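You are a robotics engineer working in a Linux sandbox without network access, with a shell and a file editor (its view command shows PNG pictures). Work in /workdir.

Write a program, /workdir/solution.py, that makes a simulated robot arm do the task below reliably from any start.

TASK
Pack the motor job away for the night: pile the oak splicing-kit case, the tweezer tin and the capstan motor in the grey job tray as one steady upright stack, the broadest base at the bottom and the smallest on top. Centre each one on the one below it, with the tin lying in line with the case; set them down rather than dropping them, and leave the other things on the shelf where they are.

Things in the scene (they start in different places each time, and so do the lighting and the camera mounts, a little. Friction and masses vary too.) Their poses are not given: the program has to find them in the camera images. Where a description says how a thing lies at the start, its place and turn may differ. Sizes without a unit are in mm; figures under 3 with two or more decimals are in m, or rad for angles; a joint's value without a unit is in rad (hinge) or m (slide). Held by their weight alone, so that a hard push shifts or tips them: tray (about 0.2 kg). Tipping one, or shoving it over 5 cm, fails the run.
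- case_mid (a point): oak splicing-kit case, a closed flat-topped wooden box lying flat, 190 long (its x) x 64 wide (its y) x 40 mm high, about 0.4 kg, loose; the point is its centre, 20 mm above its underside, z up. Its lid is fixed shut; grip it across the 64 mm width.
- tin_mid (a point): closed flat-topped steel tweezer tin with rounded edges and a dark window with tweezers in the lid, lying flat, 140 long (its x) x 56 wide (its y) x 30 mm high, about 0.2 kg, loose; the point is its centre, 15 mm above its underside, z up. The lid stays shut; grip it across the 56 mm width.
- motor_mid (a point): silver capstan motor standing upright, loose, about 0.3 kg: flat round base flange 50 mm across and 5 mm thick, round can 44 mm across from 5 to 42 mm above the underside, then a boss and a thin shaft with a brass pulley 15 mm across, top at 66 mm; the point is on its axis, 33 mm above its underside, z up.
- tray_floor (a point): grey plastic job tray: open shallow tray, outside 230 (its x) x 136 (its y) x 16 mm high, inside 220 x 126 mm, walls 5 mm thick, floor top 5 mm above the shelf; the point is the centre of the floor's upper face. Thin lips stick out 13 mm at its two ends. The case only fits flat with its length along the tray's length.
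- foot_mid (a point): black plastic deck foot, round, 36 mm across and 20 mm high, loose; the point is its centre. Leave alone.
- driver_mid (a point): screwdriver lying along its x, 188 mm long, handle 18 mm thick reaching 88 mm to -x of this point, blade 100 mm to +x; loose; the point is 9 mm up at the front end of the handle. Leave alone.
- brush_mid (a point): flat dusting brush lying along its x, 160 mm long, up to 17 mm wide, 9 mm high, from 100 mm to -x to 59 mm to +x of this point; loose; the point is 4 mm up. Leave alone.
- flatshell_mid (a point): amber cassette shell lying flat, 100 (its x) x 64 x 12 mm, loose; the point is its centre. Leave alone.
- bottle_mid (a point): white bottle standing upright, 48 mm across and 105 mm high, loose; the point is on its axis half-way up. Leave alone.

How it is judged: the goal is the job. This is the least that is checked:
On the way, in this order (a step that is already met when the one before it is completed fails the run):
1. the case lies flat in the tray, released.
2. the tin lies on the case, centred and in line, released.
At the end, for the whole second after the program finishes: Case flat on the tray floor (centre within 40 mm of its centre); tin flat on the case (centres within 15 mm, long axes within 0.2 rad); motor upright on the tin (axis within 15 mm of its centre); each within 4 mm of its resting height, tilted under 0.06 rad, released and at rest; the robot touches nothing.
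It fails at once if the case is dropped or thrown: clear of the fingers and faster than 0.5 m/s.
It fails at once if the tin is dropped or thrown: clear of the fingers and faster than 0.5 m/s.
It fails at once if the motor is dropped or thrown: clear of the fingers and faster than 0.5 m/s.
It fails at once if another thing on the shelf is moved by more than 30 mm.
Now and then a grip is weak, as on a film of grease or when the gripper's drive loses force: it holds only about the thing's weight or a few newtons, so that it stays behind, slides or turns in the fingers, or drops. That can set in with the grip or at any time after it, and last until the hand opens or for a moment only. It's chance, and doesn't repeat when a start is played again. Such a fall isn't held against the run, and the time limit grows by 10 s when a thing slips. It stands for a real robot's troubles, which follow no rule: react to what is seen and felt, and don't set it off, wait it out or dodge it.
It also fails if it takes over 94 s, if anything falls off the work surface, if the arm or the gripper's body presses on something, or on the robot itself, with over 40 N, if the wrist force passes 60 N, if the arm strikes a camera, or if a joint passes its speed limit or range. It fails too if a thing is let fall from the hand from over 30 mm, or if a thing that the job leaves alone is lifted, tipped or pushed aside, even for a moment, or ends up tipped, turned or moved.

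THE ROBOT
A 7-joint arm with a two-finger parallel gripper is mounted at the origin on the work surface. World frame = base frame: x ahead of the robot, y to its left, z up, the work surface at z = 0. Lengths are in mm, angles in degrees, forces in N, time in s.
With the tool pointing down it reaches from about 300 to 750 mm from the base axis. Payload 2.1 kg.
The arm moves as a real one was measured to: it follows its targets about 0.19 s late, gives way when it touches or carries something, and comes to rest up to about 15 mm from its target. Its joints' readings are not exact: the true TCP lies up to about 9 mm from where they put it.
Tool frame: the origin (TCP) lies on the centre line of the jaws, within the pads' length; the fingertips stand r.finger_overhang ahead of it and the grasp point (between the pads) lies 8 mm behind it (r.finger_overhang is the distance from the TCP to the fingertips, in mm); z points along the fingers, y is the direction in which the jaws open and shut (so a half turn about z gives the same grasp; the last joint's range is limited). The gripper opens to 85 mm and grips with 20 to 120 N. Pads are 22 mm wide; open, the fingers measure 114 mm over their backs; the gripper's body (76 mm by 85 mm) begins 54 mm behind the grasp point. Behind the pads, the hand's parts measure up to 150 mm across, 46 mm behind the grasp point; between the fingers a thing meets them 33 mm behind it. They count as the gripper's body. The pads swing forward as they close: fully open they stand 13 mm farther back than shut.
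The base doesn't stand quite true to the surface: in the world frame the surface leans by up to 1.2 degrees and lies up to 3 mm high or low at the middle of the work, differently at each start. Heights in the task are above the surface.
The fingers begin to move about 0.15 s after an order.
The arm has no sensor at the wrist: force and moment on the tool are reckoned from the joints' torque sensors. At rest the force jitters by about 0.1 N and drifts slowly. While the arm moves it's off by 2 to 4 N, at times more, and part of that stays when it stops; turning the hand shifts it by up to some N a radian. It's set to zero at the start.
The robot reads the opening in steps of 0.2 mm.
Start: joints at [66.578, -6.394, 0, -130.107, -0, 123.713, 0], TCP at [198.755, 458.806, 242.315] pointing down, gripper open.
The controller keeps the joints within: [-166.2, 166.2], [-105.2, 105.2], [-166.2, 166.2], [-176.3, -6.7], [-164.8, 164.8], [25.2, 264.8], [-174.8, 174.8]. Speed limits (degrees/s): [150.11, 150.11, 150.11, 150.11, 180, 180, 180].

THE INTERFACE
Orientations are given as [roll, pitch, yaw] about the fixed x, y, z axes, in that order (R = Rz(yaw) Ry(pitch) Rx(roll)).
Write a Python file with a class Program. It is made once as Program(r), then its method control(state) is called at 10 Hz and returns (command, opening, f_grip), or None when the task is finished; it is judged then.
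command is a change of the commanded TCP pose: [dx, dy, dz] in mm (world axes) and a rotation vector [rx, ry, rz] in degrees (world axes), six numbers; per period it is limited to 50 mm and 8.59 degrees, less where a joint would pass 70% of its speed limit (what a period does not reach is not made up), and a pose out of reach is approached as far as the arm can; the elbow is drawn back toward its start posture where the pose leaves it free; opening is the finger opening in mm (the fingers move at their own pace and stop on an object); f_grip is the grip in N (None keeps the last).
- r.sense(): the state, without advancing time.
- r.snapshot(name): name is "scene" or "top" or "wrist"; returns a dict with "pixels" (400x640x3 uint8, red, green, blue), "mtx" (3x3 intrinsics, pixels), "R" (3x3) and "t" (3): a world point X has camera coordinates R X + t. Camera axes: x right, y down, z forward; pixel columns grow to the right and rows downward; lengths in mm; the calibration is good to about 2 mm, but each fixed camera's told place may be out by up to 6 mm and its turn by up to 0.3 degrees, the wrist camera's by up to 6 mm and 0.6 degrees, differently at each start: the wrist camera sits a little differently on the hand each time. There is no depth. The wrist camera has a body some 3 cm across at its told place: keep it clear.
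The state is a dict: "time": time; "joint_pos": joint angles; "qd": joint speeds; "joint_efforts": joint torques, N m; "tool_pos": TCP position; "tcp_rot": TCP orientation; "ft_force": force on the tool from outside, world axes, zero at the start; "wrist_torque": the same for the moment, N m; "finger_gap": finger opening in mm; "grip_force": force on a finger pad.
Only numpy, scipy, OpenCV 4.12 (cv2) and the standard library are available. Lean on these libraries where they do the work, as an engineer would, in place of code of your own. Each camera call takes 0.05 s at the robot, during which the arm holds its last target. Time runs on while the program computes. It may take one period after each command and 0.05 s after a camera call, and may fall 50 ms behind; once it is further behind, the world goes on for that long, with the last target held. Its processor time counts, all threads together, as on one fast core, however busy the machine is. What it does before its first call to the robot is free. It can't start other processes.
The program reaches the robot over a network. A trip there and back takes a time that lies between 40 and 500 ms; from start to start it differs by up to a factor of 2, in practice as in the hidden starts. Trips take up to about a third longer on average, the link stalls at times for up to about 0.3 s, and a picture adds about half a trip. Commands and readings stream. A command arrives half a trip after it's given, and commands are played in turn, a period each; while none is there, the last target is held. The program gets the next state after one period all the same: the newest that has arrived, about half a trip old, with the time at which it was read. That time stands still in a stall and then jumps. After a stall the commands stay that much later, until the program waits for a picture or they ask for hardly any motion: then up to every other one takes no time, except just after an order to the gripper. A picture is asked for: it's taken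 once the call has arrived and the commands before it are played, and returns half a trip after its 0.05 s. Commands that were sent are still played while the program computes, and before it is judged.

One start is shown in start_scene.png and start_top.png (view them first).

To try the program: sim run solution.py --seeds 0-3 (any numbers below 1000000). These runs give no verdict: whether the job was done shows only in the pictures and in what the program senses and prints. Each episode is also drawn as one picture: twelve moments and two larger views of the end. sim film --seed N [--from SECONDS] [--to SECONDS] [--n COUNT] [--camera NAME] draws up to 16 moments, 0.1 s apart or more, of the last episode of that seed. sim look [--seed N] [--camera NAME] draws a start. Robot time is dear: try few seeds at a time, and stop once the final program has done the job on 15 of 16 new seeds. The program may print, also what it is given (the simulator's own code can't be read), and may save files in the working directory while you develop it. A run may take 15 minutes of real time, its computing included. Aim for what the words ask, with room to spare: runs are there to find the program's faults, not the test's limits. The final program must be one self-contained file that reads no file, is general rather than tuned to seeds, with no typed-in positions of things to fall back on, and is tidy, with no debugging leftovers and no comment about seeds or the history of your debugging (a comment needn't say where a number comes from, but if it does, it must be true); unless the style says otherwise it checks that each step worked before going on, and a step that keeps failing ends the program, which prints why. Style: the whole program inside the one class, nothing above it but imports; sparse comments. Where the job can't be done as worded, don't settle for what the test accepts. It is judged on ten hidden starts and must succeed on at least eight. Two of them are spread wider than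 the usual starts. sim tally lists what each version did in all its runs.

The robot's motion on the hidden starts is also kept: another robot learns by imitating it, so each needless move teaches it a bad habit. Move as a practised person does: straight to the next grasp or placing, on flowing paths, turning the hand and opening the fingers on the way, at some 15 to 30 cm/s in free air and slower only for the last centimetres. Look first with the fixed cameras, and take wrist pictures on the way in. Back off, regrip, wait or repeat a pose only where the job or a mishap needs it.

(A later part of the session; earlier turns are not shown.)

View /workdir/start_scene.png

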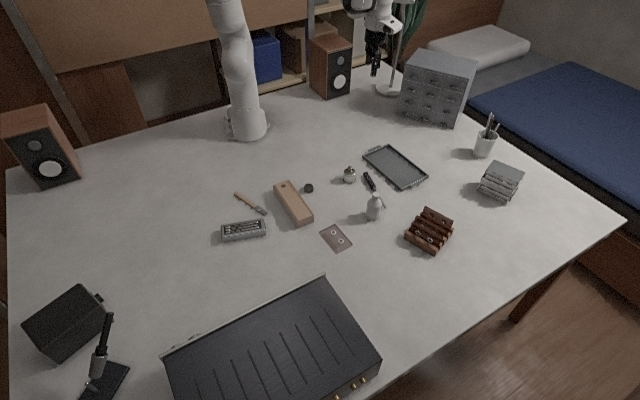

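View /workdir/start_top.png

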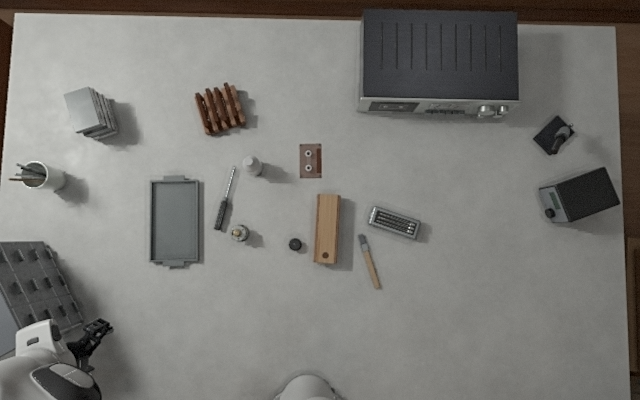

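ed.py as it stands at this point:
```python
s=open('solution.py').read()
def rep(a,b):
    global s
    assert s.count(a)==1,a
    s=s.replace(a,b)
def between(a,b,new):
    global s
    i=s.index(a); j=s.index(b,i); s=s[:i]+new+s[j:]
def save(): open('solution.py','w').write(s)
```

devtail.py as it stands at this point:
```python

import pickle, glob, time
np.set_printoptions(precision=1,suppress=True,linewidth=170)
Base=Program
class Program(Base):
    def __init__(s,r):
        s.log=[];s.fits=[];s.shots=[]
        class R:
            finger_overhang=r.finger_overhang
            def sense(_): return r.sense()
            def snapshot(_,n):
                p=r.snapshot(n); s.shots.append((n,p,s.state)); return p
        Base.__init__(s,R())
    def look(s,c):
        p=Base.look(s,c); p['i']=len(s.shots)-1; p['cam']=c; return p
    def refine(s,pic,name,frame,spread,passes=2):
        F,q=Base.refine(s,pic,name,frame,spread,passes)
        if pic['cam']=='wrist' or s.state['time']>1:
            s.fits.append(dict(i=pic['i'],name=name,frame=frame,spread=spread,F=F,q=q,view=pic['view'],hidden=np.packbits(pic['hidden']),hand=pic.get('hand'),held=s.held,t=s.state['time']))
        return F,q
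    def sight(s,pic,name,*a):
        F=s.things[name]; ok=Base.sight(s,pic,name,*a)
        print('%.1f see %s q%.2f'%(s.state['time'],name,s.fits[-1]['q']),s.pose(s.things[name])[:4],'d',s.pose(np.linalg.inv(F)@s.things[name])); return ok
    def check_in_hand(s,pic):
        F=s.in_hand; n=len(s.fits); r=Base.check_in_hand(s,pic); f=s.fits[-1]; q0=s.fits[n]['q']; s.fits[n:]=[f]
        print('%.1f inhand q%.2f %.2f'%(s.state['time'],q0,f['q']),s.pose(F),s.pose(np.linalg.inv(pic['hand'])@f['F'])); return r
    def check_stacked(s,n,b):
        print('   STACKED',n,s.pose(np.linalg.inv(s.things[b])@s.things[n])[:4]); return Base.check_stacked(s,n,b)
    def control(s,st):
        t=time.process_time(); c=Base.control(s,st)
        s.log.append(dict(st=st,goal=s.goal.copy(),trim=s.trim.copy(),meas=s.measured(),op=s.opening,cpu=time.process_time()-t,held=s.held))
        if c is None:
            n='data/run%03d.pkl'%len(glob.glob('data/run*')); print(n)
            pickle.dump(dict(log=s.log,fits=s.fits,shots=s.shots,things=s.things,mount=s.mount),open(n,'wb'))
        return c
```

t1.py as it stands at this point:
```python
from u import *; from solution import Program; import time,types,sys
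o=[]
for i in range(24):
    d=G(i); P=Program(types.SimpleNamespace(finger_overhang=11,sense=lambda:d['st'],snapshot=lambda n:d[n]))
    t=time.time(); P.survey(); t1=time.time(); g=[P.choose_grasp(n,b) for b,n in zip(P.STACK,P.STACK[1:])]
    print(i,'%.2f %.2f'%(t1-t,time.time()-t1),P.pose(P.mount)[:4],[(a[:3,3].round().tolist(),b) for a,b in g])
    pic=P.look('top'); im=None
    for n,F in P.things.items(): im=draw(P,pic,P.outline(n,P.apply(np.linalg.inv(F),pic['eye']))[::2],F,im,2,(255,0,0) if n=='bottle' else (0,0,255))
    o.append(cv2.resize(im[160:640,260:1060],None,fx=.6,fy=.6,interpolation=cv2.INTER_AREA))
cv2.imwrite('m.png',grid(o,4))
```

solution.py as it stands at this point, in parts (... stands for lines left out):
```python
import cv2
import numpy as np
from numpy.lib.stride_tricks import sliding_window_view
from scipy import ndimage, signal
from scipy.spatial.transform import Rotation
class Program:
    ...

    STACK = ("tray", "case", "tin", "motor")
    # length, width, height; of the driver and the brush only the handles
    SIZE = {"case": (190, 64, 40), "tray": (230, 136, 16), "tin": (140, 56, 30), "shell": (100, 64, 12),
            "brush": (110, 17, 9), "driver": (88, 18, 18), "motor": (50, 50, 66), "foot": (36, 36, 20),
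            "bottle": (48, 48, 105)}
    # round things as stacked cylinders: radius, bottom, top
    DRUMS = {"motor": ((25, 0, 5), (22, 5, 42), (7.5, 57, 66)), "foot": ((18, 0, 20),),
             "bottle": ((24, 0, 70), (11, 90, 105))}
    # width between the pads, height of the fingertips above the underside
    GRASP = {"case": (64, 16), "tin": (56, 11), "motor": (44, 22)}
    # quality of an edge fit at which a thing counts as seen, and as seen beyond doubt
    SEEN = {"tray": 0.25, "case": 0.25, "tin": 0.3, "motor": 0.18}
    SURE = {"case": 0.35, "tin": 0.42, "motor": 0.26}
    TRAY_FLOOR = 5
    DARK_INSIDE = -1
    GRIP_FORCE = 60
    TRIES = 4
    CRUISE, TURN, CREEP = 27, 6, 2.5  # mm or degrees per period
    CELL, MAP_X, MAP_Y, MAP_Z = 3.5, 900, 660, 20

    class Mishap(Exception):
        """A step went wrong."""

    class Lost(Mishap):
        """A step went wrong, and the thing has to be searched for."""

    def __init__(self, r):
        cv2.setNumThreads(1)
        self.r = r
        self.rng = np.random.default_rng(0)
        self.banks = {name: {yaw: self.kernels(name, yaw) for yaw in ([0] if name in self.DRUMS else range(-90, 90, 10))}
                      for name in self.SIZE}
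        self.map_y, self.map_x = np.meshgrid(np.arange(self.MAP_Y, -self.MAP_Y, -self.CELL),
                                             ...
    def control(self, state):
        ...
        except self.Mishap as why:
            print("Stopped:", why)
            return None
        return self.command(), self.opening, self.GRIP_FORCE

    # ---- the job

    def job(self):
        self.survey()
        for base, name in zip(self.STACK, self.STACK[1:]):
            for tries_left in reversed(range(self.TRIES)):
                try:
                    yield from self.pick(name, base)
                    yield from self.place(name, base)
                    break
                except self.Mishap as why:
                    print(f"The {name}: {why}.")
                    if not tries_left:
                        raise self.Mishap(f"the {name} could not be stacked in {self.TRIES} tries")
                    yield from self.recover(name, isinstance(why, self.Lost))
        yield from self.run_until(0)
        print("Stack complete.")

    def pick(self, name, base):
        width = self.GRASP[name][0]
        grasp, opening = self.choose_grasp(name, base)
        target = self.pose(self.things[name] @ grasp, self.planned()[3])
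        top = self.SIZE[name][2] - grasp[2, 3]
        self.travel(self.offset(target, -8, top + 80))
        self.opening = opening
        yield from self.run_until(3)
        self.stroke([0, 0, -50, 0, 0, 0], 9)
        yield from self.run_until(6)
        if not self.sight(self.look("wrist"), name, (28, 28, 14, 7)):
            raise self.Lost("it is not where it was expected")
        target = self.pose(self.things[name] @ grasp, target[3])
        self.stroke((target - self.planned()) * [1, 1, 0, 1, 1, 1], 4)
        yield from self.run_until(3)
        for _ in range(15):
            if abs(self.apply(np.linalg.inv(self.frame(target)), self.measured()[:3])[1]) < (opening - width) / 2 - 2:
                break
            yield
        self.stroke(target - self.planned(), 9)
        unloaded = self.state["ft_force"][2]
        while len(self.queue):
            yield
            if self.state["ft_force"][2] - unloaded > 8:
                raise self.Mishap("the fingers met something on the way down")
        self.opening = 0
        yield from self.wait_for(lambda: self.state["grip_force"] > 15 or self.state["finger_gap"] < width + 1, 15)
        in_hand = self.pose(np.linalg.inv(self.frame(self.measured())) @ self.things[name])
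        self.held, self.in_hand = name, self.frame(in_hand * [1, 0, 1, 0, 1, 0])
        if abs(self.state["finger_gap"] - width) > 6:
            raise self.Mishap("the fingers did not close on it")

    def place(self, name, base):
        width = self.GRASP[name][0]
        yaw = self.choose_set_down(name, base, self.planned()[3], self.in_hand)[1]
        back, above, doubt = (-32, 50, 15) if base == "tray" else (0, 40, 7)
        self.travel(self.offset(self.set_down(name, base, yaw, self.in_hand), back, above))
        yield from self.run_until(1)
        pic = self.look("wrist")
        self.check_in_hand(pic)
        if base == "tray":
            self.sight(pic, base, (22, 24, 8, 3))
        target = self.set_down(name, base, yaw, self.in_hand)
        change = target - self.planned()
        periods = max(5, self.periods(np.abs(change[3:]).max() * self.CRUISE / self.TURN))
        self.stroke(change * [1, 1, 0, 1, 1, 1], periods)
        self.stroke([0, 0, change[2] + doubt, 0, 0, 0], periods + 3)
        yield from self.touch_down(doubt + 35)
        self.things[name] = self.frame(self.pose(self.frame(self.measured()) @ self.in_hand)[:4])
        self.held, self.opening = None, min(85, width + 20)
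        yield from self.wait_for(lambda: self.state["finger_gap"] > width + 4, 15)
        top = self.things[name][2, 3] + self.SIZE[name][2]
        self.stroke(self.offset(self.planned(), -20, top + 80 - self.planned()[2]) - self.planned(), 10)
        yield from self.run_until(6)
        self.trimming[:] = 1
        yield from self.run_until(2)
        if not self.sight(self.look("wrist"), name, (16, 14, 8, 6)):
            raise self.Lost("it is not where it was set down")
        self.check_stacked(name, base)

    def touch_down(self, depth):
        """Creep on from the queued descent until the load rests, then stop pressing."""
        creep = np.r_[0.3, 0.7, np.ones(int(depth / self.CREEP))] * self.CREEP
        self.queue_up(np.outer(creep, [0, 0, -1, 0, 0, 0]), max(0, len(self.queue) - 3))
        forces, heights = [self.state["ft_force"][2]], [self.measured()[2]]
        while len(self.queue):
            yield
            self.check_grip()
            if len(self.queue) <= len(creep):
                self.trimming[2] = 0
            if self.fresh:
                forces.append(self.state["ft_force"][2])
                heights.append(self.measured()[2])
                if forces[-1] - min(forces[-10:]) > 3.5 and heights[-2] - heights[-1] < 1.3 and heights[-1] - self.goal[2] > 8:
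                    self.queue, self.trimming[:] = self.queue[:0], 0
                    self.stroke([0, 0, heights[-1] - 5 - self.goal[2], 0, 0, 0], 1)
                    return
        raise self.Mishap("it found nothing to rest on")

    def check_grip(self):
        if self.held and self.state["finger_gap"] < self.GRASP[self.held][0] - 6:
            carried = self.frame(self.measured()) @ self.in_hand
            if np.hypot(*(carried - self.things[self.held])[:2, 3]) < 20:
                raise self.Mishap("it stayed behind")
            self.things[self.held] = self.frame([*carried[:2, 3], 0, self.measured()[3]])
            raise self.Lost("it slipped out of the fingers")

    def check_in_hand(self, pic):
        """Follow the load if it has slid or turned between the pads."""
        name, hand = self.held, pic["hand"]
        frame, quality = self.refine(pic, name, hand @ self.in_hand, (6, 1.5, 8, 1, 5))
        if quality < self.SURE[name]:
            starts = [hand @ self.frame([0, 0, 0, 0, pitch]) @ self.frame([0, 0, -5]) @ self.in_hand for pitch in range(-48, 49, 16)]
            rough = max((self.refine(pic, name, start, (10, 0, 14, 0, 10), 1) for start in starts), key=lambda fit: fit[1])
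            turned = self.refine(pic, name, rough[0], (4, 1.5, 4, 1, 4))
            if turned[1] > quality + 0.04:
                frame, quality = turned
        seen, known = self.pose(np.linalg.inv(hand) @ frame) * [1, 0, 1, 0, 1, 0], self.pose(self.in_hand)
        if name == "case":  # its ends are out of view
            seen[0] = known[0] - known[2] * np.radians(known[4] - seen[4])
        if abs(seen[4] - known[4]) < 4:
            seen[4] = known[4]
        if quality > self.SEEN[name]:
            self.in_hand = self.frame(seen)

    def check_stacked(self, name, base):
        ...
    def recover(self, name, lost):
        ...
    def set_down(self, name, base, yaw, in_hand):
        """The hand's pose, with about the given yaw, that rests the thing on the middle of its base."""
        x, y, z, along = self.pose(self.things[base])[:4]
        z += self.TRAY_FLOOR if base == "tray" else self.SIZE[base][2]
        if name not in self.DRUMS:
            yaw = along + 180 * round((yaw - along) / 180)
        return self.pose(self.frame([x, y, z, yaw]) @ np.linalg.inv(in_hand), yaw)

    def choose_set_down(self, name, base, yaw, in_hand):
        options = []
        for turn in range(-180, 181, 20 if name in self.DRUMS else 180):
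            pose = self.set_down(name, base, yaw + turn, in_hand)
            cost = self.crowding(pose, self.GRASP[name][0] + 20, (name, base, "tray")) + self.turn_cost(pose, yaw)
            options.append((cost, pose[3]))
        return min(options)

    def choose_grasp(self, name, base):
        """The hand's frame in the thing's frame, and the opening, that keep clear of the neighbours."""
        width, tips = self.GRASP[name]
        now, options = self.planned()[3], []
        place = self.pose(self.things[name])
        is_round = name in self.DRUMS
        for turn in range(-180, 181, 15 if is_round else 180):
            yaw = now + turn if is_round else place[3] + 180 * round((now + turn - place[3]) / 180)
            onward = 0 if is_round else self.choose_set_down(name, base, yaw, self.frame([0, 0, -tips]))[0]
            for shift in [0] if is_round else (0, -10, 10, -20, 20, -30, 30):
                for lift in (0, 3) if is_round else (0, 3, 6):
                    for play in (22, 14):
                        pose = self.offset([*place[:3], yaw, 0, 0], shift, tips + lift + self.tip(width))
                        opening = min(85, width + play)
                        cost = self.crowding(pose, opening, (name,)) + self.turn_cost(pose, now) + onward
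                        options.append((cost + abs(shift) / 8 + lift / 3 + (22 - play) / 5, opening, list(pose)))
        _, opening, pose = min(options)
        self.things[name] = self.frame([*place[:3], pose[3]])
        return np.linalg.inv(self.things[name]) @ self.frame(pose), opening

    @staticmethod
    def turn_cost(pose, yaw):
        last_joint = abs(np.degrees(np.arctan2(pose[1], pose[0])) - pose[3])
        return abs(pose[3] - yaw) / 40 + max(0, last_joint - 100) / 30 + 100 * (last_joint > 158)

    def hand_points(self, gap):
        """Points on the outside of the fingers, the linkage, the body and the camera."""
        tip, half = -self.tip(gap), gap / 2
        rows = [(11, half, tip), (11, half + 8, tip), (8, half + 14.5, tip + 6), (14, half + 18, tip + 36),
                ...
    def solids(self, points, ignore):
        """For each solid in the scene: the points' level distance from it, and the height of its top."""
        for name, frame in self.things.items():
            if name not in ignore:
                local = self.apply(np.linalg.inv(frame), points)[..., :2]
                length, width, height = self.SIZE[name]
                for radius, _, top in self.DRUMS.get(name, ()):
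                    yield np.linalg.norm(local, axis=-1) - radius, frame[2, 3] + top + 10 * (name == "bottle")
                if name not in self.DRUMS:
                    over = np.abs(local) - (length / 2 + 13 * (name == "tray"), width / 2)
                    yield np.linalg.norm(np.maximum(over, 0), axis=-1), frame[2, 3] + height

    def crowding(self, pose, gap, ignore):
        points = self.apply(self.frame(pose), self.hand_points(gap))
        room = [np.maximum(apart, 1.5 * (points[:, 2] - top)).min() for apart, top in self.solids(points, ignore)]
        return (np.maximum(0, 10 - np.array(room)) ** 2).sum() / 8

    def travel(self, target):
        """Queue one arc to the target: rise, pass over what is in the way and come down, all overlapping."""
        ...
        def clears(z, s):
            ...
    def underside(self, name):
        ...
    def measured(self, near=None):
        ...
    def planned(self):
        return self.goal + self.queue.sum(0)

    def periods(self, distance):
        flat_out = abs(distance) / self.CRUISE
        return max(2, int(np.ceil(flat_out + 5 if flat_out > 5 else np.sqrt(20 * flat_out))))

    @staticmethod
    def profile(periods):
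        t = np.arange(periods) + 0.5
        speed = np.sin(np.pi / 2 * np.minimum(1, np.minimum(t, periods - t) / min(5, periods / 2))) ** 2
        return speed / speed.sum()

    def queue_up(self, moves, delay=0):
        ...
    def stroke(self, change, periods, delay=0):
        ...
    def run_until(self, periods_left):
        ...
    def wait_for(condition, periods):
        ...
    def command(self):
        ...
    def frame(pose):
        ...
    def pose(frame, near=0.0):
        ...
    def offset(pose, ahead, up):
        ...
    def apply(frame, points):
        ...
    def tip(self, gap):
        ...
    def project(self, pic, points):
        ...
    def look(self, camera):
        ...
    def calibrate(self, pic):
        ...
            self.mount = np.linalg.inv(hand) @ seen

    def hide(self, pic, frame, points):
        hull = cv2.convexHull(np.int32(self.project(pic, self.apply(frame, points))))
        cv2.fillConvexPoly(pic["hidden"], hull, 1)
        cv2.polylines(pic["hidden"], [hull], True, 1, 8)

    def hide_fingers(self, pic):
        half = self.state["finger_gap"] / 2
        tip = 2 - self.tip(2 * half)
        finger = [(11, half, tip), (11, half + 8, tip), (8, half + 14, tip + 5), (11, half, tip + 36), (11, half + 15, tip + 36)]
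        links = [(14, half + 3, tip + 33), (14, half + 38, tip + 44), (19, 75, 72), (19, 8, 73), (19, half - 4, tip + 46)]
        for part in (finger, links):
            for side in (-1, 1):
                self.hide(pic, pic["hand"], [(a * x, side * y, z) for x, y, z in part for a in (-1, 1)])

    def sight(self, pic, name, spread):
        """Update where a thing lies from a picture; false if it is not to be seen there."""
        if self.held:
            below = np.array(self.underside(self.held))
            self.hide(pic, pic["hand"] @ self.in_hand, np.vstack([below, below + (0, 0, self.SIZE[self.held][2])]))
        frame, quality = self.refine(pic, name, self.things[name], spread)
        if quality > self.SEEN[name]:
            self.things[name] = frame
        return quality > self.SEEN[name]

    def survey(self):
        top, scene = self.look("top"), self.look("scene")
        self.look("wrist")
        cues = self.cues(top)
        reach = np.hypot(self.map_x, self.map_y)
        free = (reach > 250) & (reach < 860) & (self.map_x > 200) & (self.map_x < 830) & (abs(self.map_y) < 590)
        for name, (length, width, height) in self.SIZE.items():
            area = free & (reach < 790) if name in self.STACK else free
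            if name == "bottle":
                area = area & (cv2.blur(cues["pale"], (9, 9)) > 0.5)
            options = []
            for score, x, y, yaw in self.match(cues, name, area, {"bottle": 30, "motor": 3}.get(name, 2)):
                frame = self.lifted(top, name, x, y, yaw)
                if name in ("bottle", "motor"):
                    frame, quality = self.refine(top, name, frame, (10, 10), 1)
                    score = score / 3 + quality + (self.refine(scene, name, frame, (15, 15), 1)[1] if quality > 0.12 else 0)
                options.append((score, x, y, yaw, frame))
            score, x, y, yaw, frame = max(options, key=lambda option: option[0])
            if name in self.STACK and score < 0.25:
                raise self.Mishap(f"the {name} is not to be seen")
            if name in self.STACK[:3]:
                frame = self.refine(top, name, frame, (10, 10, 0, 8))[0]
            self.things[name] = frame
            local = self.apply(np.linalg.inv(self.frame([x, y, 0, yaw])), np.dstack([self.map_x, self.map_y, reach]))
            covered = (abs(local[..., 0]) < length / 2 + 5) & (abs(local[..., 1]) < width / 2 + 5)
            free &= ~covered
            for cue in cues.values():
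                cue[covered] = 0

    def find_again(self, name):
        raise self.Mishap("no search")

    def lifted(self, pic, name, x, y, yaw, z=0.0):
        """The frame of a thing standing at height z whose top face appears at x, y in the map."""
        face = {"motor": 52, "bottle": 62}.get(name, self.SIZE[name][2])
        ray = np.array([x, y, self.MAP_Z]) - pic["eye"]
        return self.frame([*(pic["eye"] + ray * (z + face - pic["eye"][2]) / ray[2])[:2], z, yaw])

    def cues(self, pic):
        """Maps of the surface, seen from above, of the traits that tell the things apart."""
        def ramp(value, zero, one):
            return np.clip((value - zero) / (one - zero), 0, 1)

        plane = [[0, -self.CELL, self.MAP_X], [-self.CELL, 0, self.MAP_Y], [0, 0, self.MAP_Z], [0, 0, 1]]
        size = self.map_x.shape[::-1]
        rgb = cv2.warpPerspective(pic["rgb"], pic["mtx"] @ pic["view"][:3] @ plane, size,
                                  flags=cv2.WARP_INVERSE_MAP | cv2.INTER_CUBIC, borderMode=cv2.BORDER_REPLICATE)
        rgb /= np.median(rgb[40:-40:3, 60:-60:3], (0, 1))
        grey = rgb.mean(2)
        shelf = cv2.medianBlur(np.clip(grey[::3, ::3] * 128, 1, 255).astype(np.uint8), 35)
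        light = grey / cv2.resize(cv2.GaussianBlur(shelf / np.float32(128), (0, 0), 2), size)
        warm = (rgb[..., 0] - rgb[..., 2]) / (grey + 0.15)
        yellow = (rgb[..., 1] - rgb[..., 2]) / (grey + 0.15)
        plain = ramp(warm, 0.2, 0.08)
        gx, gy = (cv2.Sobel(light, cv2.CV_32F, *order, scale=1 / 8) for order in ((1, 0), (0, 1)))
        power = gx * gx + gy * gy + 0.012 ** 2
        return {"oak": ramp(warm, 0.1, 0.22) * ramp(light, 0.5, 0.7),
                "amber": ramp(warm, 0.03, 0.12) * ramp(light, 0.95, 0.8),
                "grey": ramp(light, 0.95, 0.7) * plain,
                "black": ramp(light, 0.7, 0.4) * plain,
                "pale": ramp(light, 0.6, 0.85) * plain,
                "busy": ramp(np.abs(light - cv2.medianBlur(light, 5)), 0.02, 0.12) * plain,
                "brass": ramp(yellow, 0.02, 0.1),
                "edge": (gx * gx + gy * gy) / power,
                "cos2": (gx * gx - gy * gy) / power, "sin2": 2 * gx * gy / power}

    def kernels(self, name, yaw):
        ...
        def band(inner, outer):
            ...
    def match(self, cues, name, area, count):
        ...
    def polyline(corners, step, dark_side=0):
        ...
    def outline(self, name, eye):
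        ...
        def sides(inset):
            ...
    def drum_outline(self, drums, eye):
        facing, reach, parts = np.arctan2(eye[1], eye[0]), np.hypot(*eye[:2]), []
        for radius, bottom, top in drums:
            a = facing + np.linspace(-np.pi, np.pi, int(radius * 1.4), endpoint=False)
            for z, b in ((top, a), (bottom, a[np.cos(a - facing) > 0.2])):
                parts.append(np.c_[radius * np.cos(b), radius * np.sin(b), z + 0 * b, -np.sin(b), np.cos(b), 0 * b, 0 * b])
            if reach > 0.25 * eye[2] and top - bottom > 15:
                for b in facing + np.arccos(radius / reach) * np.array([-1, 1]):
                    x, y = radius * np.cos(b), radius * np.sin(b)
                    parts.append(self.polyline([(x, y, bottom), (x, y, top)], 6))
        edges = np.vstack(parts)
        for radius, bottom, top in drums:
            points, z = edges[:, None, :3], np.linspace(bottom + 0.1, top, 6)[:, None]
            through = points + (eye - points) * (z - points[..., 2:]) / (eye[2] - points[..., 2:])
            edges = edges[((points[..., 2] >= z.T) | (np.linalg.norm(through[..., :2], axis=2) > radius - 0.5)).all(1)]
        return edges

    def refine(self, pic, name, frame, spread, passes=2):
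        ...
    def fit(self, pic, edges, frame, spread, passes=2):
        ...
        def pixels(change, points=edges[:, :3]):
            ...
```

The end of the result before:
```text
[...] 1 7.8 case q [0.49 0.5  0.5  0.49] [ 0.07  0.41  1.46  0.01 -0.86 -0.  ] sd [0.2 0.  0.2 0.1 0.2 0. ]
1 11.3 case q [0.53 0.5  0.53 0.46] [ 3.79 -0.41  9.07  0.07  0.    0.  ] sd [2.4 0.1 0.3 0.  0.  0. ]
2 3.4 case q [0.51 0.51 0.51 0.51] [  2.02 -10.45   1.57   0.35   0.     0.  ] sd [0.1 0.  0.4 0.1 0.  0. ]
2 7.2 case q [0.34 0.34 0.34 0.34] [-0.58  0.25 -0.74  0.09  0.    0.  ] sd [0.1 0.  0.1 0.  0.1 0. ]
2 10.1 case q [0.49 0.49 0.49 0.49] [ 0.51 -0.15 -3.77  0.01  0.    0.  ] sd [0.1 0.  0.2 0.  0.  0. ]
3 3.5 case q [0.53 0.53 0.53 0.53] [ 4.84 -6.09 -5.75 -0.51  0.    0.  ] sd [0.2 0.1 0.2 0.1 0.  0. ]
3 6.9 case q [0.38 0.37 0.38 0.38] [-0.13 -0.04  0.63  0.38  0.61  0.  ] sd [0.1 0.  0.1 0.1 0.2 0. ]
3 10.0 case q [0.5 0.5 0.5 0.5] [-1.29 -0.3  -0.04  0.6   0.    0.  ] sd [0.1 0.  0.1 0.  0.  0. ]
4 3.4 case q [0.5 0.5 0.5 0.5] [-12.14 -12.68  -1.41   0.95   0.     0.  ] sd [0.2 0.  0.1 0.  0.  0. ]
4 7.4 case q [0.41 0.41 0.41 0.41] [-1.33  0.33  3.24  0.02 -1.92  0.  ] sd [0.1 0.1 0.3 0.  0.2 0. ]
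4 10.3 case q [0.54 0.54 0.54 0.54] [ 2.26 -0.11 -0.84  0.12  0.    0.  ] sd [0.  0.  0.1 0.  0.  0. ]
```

```bash
cd /workdir; python3 - <<'E'
from ed import *
between('    def job(self)','    def touch_down','''    def job(self):
        self.survey()
        mishaps = dict.fromkeys(self.STACK, 0)
        grasp = self.approach()
        while grasp:
            name, base = self.unstacked()
            try:
                yield from self.pick(name, *grasp)
                yield from self.place(name, base)
                grasp = self.approach()
                yield from self.confirm(name, base)
            except self.Mishap as why:
                print(f"The {name}: {why}.")
                mishaps[name] += 1
                if mishaps[name] == self.TRIES:
                    raise self.Mishap(f"the {name} could not be stacked in {self.TRIES} tries")
                yield from self.recover(name, base)
                grasp = self.approach()
        yield from self.run_until(0)
        print("Stack complete.")

    def unstacked(self):
        """The lowest thing that is not yet in its place, and its base."""
        return next(((name, base) for base, name in zip(self.STACK, self.STACK[1:]) if not self.stacked(name, base)), None)

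    def stacked(self, name, base):
        x, y, z, yaw, *tilt = self.pose(np.linalg.inv(self.things[base]) @ self.things[name])
        skew = 0 if name in self.DRUMS else (yaw + 90) % 180 - 90
        slack = (14, 22) if base == "tray" else (8, 7)
        return np.all(np.abs([x, y, z - self.seat(base), skew, *tilt]) < [*slack, 11, 6, 3, 3])

    def approach(self):
        """Set off for the next thing, if there is one; returns the grasp."""
        if self.unstacked():
            name, base = self.unstacked()
            if any(self.rests_on(other, name) for other in self.STACK[self.STACK.index(name) + 1:]):
                raise self.Mishap(f"the {name} is out of place with something on top of it")
            hand, opening = self.choose_grasp(name, base)
            target = self.pose(self.things[name] @ hand, self.planned()[3])
            self.travel(self.offset(target, -8, self.SIZE[name][2] - hand[2, 3] + 80))
            return hand, opening

    def pick(self, name, hand, opening):
        width = self.GRASP[name][0]
        self.opening = opening
        yield from self.run_until(3)
        self.stroke([0, 0, -50, 0, 0, 0], 9)
        yield from self.run_until(6)
        if not self.sight(self.look("wrist"), name, (28, 28, 14, 7)):
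            raise self.Mishap("it is not where it was expected")
        target = self.pose(self.things[name] @ hand, self.planned()[3])
        self.stroke((target - self.planned()) * [1, 1, 0, 1, 1, 1], 4)
        yield from self.run_until(4)
        for _ in range(15):
            if abs(self.apply(np.linalg.inv(self.frame(target)), self.measured()[:3])[1]) < (opening - width) / 2:
                break
            yield
        self.stroke(target - self.planned(), 10)
        unloaded = self.state["ft_force"][2]
        while len(self.queue):
            yield
            if self.state["ft_force"][2] - unloaded > 8:
                raise self.Mishap("the fingers met something on the way down")
        self.opening = 0
        yield from self.wait_for(lambda: self.state["grip_force"] > self.FIRM or self.state["finger_gap"] < width - 6, 10)
        if abs(self.state["finger_gap"] - width) > 6:
            raise self.Mishap("the fingers did not close on it")
        if self.state["grip_force"] < self.FIRM:
            raise self.Mishap("the grip is weak")
        in_hand = self.pose(np.linalg.inv(self.frame(self.measured())) @ self.things[name])
        self.held, self.in_hand = name, self.frame(in_hand * [1, 0, 1, 0, 1, 0])

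    def place(self, name, base):
        length, _, height = self.SIZE[name]
        yaw = self.choose_set_down(name, base, self.planned()[3], self.in_hand)[1]
        # coming in along the tray shows the camera its near end
        back, above, doubt = (32, 55, 14) if base == "tray" else (0, 50, 8)
        target = self.set_down(name, base, yaw, self.in_hand)
        self.travel(self.offset(target, -back, above))
        yield from self.run_until(3)
        self.stroke(self.offset(target, 0, above - 20) - self.planned(), 7)
        yield from self.run_until(5)
        pic = self.look("wrist")
        self.check_in_hand(pic)
        if base == "tray" and not self.sight(pic, base, (22, 24, 8, 3)):
            print("The tray is unclear in the wrist picture; going by the top camera.")
        change = self.set_down(name, base, yaw, self.in_hand) - self.planned()
        periods = max(4, self.periods(np.abs(change[3:]).max() * self.CRUISE / self.TURN))
        self.stroke(change * [1, 1, 0, 1, 1, 1], periods)
        self.stroke([0, 0, change[2] + doubt, 0, 0, 0], periods + 4)
        yield from self.touch_down(doubt + 35)
        width = self.GRASP[name][0]
        self.held, self.opening = None, min(85, width + 20)
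        rest = self.pose(self.frame(self.measured()) @ self.in_hand)
        self.things[name] = self.frame(rest[:4])
        if base == "tray":
            self.things[base][2, 3] = rest[2] - self.seat(base)
        yield from self.wait_for(lambda: self.state["finger_gap"] > width + 4, 15)
        rise = rest[2] + height + max(50, length / 2) - self.planned()[2]
        self.stroke(self.offset(self.planned(), -12, rise) - self.planned(), 10)
        yield from self.run_until(6)
        self.trimming[:] = 1
        yield from self.run_until(3)

    def confirm(self, name, base):
        """Look back at the thing just set down while the hand leaves."""
        yield from self.run_until(len(self.queue) - 3)
        if not self.sight(self.look("wrist"), name, (16, 14, 6, 6)):
            raise self.Mishap("it is not where it was set down")
        if not self.stacked(name, base):
            raise self.Mishap(f"it does not sit squarely on the {base}")

''')
between('    def check_grip','    def check_in_hand','''    def check_grip(self):
        if self.held and self.state["finger_gap"] < self.GRASP[self.held][0] - 6:
            carried = self.pose(self.frame(self.measured()) @ self.in_hand)
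            if np.hypot(*(carried[:2] - self.things[self.held][:2, 3])) > 15:
                self.things[self.held] = self.frame([*carried[:2], self.ground(carried[:2], self.held), carried[3]])
            raise self.Mishap("it slipped out of the fingers")

''')
rep('''(6, 1.5, 8, 1, 5))''','''(6 * (name != "case"), 1.5, 8, 1, 5))''')
between('    def check_stacked','    def choose_set_down','''    def recover(self, name, base):
        """Let go and find the thing again: from above where it should be, or else with the top camera."""
        self.queue = np.outer([0.6, 0.25], self.queue[:1].sum(0))
        width = self.GRASP[name][0]
        self.held, self.opening = None, min(85, max(width + 22, self.state["finger_gap"] + 12))
        self.trimming[:] = 1
        yield from self.wait_for(lambda: self.state["finger_gap"] > self.opening - 10, 10)
        if (yield from self.inspect(name, base)):
            return
        bearing = np.degrees(np.arctan2(self.things[name][1, 3], self.things[name][0, 3]))
        aside = self.offset([0, 0, 230, np.clip(bearing + np.copysign(50, bearing), -72, 72), 0, 0], 370, 0)
        aside[3] = np.clip(self.planned()[3], aside[3] - 90, aside[3] + 90)
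        self.travel(aside)
        yield from self.run_until(0)
        self.find_again(name)
        if not (yield from self.inspect(name, base)):
            raise self.Mishap(f"the {name} is lost, or no longer the right way up")

    def inspect(self, name, base):
        """Search for a thing from above its supposed place, where it may lie turned or askew."""
        x, y, z, yaw = self.pose(self.things[name])[:4]
        now = self.planned()[3]
        views = [self.offset([x, y, z, yaw + 180 * k, 0, 0], -8, self.SIZE[name][2] + 100) for k in (-1, 0, 1)]
        self.travel(min(views, key=lambda view: self.turn_cost(view, now)))
        yield from self.run_until(0)
        yield
        pic = self.look("wrist")
        starts = [self.frame([x + dx, y + dy, self.ground((x + dx, y + dy), name), yaw + turn])
                  for dx, dy in ((0, 0), (30, 30), (30, -30), (-30, 30), (-30, -30))
                  for turn in ([0] if name in self.DRUMS else [-16, 0, 16])]
        frame, _ = max((self.refine(pic, name, start, (22, 22, 12, 9), 1) for start in starts), key=lambda fit: fit[1])
        level, quality = self.refine(pic, name, frame, (5, 5, 8, 3))
        askew, askew_quality = self.refine(pic, name, frame, (8, 8, 14, 3, 12, 12), 3)
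        if max(quality, askew_quality) < self.SURE[name]:
            return False
        self.things[name] = askew if askew_quality > quality + 0.04 else level
        if base != "tray" and np.hypot(*(self.things[name] - self.things[base])[:2, 3]) < 100:
            self.hide_thing(pic, name, self.things[name])
            self.sight(pic, base, (20, 20, 3, 10))
        return True

    # ---- planning

    def seat(self, base):
        return self.TRAY_FLOOR if base == "tray" else self.SIZE[base][2]

    def covers(self, name, spot):
        local = self.apply(np.linalg.inv(self.things[name]), [*spot, self.things[name][2, 3]])
        return np.all(np.abs(local[:2]) < np.array(self.SIZE[name][:2]) / 2)

    def rests_on(self, name, base):
        return self.covers(base, self.things[name][:2, 3]) and self.things[name][2, 3] > self.things[base][2, 3] + 20

    def ground(self, spot, name):
        """The height at which a thing let go over a spot would come to lie."""
        below = self.STACK[:self.STACK.index(name)]
        return max([self.things[base][2, 3] + self.seat(base) for base in below if self.covers(base, spot)], default=0)

    def set_down(self, name, base, yaw, in_hand):
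        """The hand's pose, with about the given yaw, that rests the thing on the middle of its base."""
        x, y, z, along = self.pose(self.things[base])[:4]
        if name not in self.DRUMS:
            yaw = along + 180 * round((yaw - along) / 180)
        return self.pose(self.frame([x, y, z + self.seat(base), yaw]) @ np.linalg.inv(in_hand), yaw)

''')
between('    def choose_grasp','    @staticmethod\n    def turn_cost','''    def choose_grasp(self, name, base):
        """The hand's frame in the thing's frame, and the opening, that keep clear of the neighbours."""
        width, tips = self.GRASP[name]
        now, is_round = self.planned()[3], name in self.DRUMS
        own = self.pose(self.things[name], now)[3]
        styles = sorted((abs(shift) / 8 + lift / 3 + (22 - play) / 5, shift, lift, min(85, width + play))
                        for shift in ([0] if is_round else range(-30, 31, 10))
                        for lift in ((0,) if is_round else (0, 3, 6)) for play in (22, 14))
        turns = now - own + np.arange(-180, 181, 15) if is_round else np.array([-180, 0, 180])
        best = np.inf, None, None
        for turn in sorted(turns, key=lambda turn: abs(own + turn - now)):
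            turned = self.things[name] @ self.frame([0, 0, 0, turn])
            effort = self.turn_cost(self.pose(turned, own + turn), now)
            if not is_round:
                effort += self.choose_set_down(name, base, own + turn, self.frame([0, 0, -tips]))[0]
            for cost, shift, lift, opening in styles:
                if effort + cost < best[0]:
                    hand = self.frame([shift, 0, tips + lift + self.tip(width)])
                    cost += effort + self.crowding(turned @ hand, opening, (name,))
                    best = min(best, (cost, turned, (hand, opening), own + turn), key=lambda option: option[0])
        self.things[name] = best[1]
        return (*best[2], best[3])

''')
rep('''            hand, opening = self.choose_grasp(name, base)
            target = self.pose(self.things[name] @ hand, self.planned()[3])''','''            hand, opening, yaw = self.choose_grasp(name, base)
            target = self.pose(self.things[name] @ hand, yaw)''')
rep('''The hand's frame in the thing's frame, and the opening, that keep clear of the neighbours.''','''The hand's frame in the thing's frame, the opening and the yaw that keep clear of the neighbours.''')
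rep('best = np.inf, None, None','best = (np.inf,)')
rep('self.crowding(pose, self.GRASP','self.crowding(self.frame(pose), self.GRASP')
rep('''    def crowding(self, pose, gap, ignore):
        points = self.apply(self.frame(pose), self.hand_points(gap))''','''    def crowding(self, hand, gap, ignore):
        points = self.apply(hand, self.hand_points(gap))''')
rep('''    class Lost(Mishap):
        """A step went wrong, and the thing has to be searched for."""

''','')
rep('''            below = np.array(self.underside(self.held))
            self.hide(pic, pic["hand"] @ self.in_hand, np.vstack([below, below + (0, 0, self.SIZE[self.held][2])]))
''','''            self.hide_thing(pic, self.held, pic["hand"] @ self.in_hand)
''')
rep('''    def hide_fingers(''','''    def hide_thing(self, pic, name, frame):
        below = np.array(self.underside(name))
        self.hide(pic, frame, np.vstack([below, below + (0, 0, self.SIZE[name][2])]))

    def hide_fingers(''')
between('    def survey(self)','    def lifted','''    def survey(self):
        top, scene = self.look("top"), self.look("scene")
        self.look("wrist")
        cues = self.cues(top)
        for name in self.SIZE:
            self.locate(name, top, scene, cues)
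            self.blank(name, top, cues)

    def find_again(self, name):
        top, scene = self.look("top"), self.look("scene")
        cues = self.cues(top)
        cues["free"] *= np.hypot(self.map_x - self.things[name][0, 3], self.map_y - self.things[name][1, 3]) < 300
        for other in self.SIZE:
            if other not in (name, "tray") and not (other in self.STACK and self.ground(self.things[other][:2, 3], name)):
                self.blank(other, top, cues)
        self.locate(name, top, scene, cues)

    def locate(self, name, top, scene, cues):
        area = cues["free"] > 0
        if name in self.STACK:
            area &= np.hypot(self.map_x, self.map_y) < 790
        if name == "bottle":
            area &= cv2.blur(cues["pale"], (9, 9)) > 0.5
        options = []
        for score, x, y, yaw in self.match(cues, name, area, {"bottle": 30, "motor": 4}.get(name, 2)):
            frame = self.lifted(top, name, x, y, yaw, self.ground((x, y), name) if name in self.things else 0)
            if name in ("bottle", "motor"):
                frame, quality = self.refine(top, name, frame, (10, 10), 1)
                score = score / 3 + quality + (self.refine(scene, name, frame, (15, 15), 1)[1] if quality > 0.12 else 0)
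            options.append((score, frame))
        score, frame = max(options, key=lambda option: option[0], default=(0, np.eye(4)))
        if name in self.STACK and score < 0.2:
            raise self.Mishap(f"the {name} is not to be seen")
        self.things[name] = self.refine(top, name, frame, (10, 10, 0, 8))[0] if name in self.STACK[:3] else frame

    def blank(self, name, pic, cues):
        """Wipe a thing that has been found from the maps."""
        length, width, height = self.SIZE[name]
        corners = [(x * (length / 2 + 4), y * (width / 2 + 4), z) for x in (-1, 1) for y in (-1, 1) for z in (0, height)]
        rays = self.apply(self.things[name], corners) - pic["eye"]
        spots = pic["eye"] + rays * (self.MAP_Z - pic["eye"][2]) / rays[:, 2:]
        hull = cv2.convexHull(np.int32(np.round(((self.MAP_Y, self.MAP_X) - spots[:, 1::-1]) / self.CELL)))
        for cue in cues.values():
            cv2.fillConvexPoly(cue, hull, 0)

''')
rep('def lifted(self, pic, name, x, y, yaw, z=0.0)','def lifted(self, pic, name, x, y, yaw, z)')
rep('''        return {"oak":''','''        reach = np.hypot(self.map_x, self.map_y)
        return {"free": np.float32((reach > 250) & (reach < 860) & (abs(self.map_x - 515) < 315) & (abs(self.map_y) < 590)),
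                "oak":''')
rep('''((25, 0, 5), (22, 5, 42), (7.5, 57, 66))''','''((25, 0, 5), (22, 5, 36), (21.5, 36, 41.5), (7.5, 55, 63))''')
rep('''            for z, b in ((top, a), (bottom, a[np.cos(a - facing) > 0.2])):''','''            for z, b in ((top, a), (bottom, a[np.cos(a - facing) > 0.2])):''')
rep('"motor": (44, 22)','"motor": (44, 24)')
rep('GRIP_FORCE = 60','GRIP_FORCE, FIRM = 60, 25')
rep('SURE = {"case": 0.35, "tin": 0.42, "motor": 0.26}','SURE = {"case": 0.33, "tin": 0.38, "motor": 0.22}')
rep('frame[2, 3] + top + 10 * (name == "bottle")','frame[2, 3] + top + 10 * (name == "bottle") + 3')
save()
s=open('devtail.py').read()
s=s.replace("""    def check_stacked(s,n,b):
        print('   STACKED',n,s.pose(np.linalg.inv(s.things[b])@s.things[n])[:4]); return Base.check_stacked(s,n,b)""","""    def confirm(s,n,b):
        try: yield from Base.confirm(s,n,b)
        finally: print('   STACKED',n,s.pose(np.linalg.inv(s.things[b])@s.things[n])[:4])
    def inspect(s,n,b):
        k=len(s.fits); ok=yield from Base.inspect(s,n,b); f=[a for a in s.fits[k:] if a['name']==n]
        print('%.1f inspect'%s.state['time'],ok,'%.2f %.2f'%(f[-2]['q'],f[-1]['q']),s.pose(s.things[n])); s.fits[k:]=f[-2:]; return ok""")
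s=s.replace("if pic['cam']=='wrist' or s.state['time']>1:","if pic['cam']=='wrist':")
s=s.replace("        if c is None:","        if s.held and st['grip_force']<45: print('   weak %.1f'%st['time'],st['grip_force'],st['finger_gap'])\n        if c is None:")
open('devtail.py','w').write(s)
E
sed -i 's/\[(a\[:3,3\].round().tolist(),b) for a,b in g\]/[(a[:3,3].round().tolist(),b,round(c)) for a,b,c in g]/' t1.py; OMP_NUM_THREADS=1 python3 t1.py
```

View /workdir/m.png

```text
0 0.86 0.03 [2.7  2.22 0.08 0.65] [([0.0, 0.0, 20.0], 85, 116), ([0.0, 0.0, 17.0], 78, -3), ([0.0, 0.0, 32.0], 66, 67)]
1 0.81 0.03 [ 1.63 -3.77 -0.39  0.37] [([0.0, 0.0, 20.0], 85, 74), ([0.0, 0.0, 17.0], 78, 81), ([0.0, 0.0, 32.0], 66, 52)]
2 0.64 0.03 [ 3.98  1.1  -1.99 -0.2 ] [([0.0, 0.0, 20.0], 85, -52), ([0.0, 0.0, 17.0], 78, -41), ([0.0, 0.0, 32.0], 66, 67)]
3 0.66 0.04 [-1.1   0.46  1.07  0.34] [([0.0, 0.0, 20.0], 85, 8), ([0.0, 0.0, 17.0], 78, -13), ([0.0, 0.0, 32.0], 66, 67)]
4 0.69 0.04 [-2.07  0.24 -5.72  0.45] [([0.0, 0.0, 20.0], 85, 10), ([0.0, 0.0, 17.0], 78, -60), ([0.0, 0.0, 32.0], 66, 67)]
5 0.75 0.05 [-4.82  1.59 -3.53 -0.1 ] [([0.0, 0.0, 20.0], 85, -40), ([0.0, 0.0, 17.0], 78, 92), ([0.0, 0.0, 32.0], 66, 67)]
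6 0.67 0.04 [-0.6   2.19  3.07  0.29] [([0.0, 0.0, 20.0], 85, 32), ([0.0, 0.0, 17.0], 78, 51), ([0.0, 0.0, 32.0], 66, 67)]
7 0.68 0.03 [-0.89 -1.34  0.55  0.15] [([0.0, 0.0, 20.0], 85, -42), ([0.0, 0.0, 17.0], 78, 81), ([0.0, 0.0, 32.0], 66, 67)]
8 0.65 0.03 [ 0.96 -1.7   0.46 -0.26] [([0.0, 0.0, 20.0], 85, 20), ([0.0, 0.0, 17.0], 78, -29), ([0.0, 0.0, 32.0], 66, 67)]
9 0.67 0.02 [-0.56  2.64  0.44  0.17] [([0.0, 0.0, 20.0], 85, 87), ([0.0, 0.0, 17.0], 78, 29), ([0.0, 0.0, 32.0], 66, 67)]
10 0.73 0.03 [ 2.92 -3.46 -4.29  0.39] [([0.0, 0.0, 20.0], 85, -51), ([0.0, 0.0, 17.0], 78, 2), ([0.0, 0.0, 32.0], 66, 67)]
11 0.75 0.02 [ 4.01  1.84 -2.96 -0.06] [([0.0, 0.0, 20.0], 85, -12), ([0.0, 0.0, 17.0], 78, 83), ([0.0, 0.0, 32.0], 66, 67)]
12 0.66 0.03 [-2.48 -0.14  2.42  0.29] [([0.0, 0.0, 20.0], 85, 58), ([0.0, 0.0, 17.0], 78, 8), ([0.0, 0.0, 32.0], 66, 67)]
13 0.63 0.03 [-0.39  3.24  1.44  0.07] [([0.0, 0.0, 20.0], 85, -7), ([0.0, 0.0, 17.0], 78, -31), ([0.0, 0.0, 32.0], 66, 67)]
14 0.67 0.04 [ 2.01  1.72 -0.22  0.24] [([0.0, 0.0, 20.0], 85, 25), ([0.0, 0.0, 17.0], 78, 13), ([0.0, 0.0, 32.0], 66, 52)]
15 0.77 0.03 [-1.63 -5.25  2.01  0.4 ] [([0.0, 0.0, 20.0], 85, 113), ([0.0, 0.0, 17.0], 78, -33), ([0.0, 0.0, 32.0], 66, 67)]
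16 0.74 0.03 [ 2.56 -0.78  2.13  0.  ] [([0.0, 0.0, 20.0], 85, -69), ([0.0, 0.0, 17.0], 78, 65), ([0.0, 0.0, 32.0], 66, 67)]
17 0.67 0.03 [-4.1  -0.72  2.92 -0.23] [([0.0, 0.0, 20.0], 85, 7), ([0.0, 0.0, 17.0], 78, 8), ([0.0, 0.0, 32.0], 66, 67)]
18 0.71 0.04 [2.96 1.08 2.66 0.03] [([0.0, 0.0, 20.0], 85, -54), ([0.0, 0.0, 17.0], 78, -1), ([0.0, 0.0, 32.0], 66, 67)]
19 0.67 0.03 [ 1.05 -2.87 -0.91 -0.41] [([0.0, 0.0, 20.0], 85, 2), ([0.0, 0.0, 17.0], 78, 17), ([0.0, 0.0, 32.0], 66, 67)]
20 0.70 0.04 [-0.96  0.62  0.82  0.4 ] [([0.0, 0.0, 20.0], 85, 46), ([0.0, 0.0, 17.0], 78, 98), ([0.0, 0.0, 32.0], 66, 67)]
21 0.76 0.03 [-2.62  0.47  0.9   0.08] [([0.0, 0.0, 20.0], 85, 23), ([0.0, 0.0, 17.0], 78, 57), ([0.0, 0.0, 32.0], 66, 67)]
22 0.64 0.03 [ 1.43  0.98 -2.62  0.35] [([0.0, 0.0, 20.0], 85, -16), ([0.0, 0.0, 17.0], 78, -22), ([0.0, 0.0, 32.0], 66, 67)]
23 0.61 0.03 [ 0.78  0.93  3.85 -0.05] [([0.0, 0.0, 20.0], 85, -17), ([0.0, 0.0, 17.0], 78, 30), ([0.0, 0.0, 32.0], 66, 67)]
```

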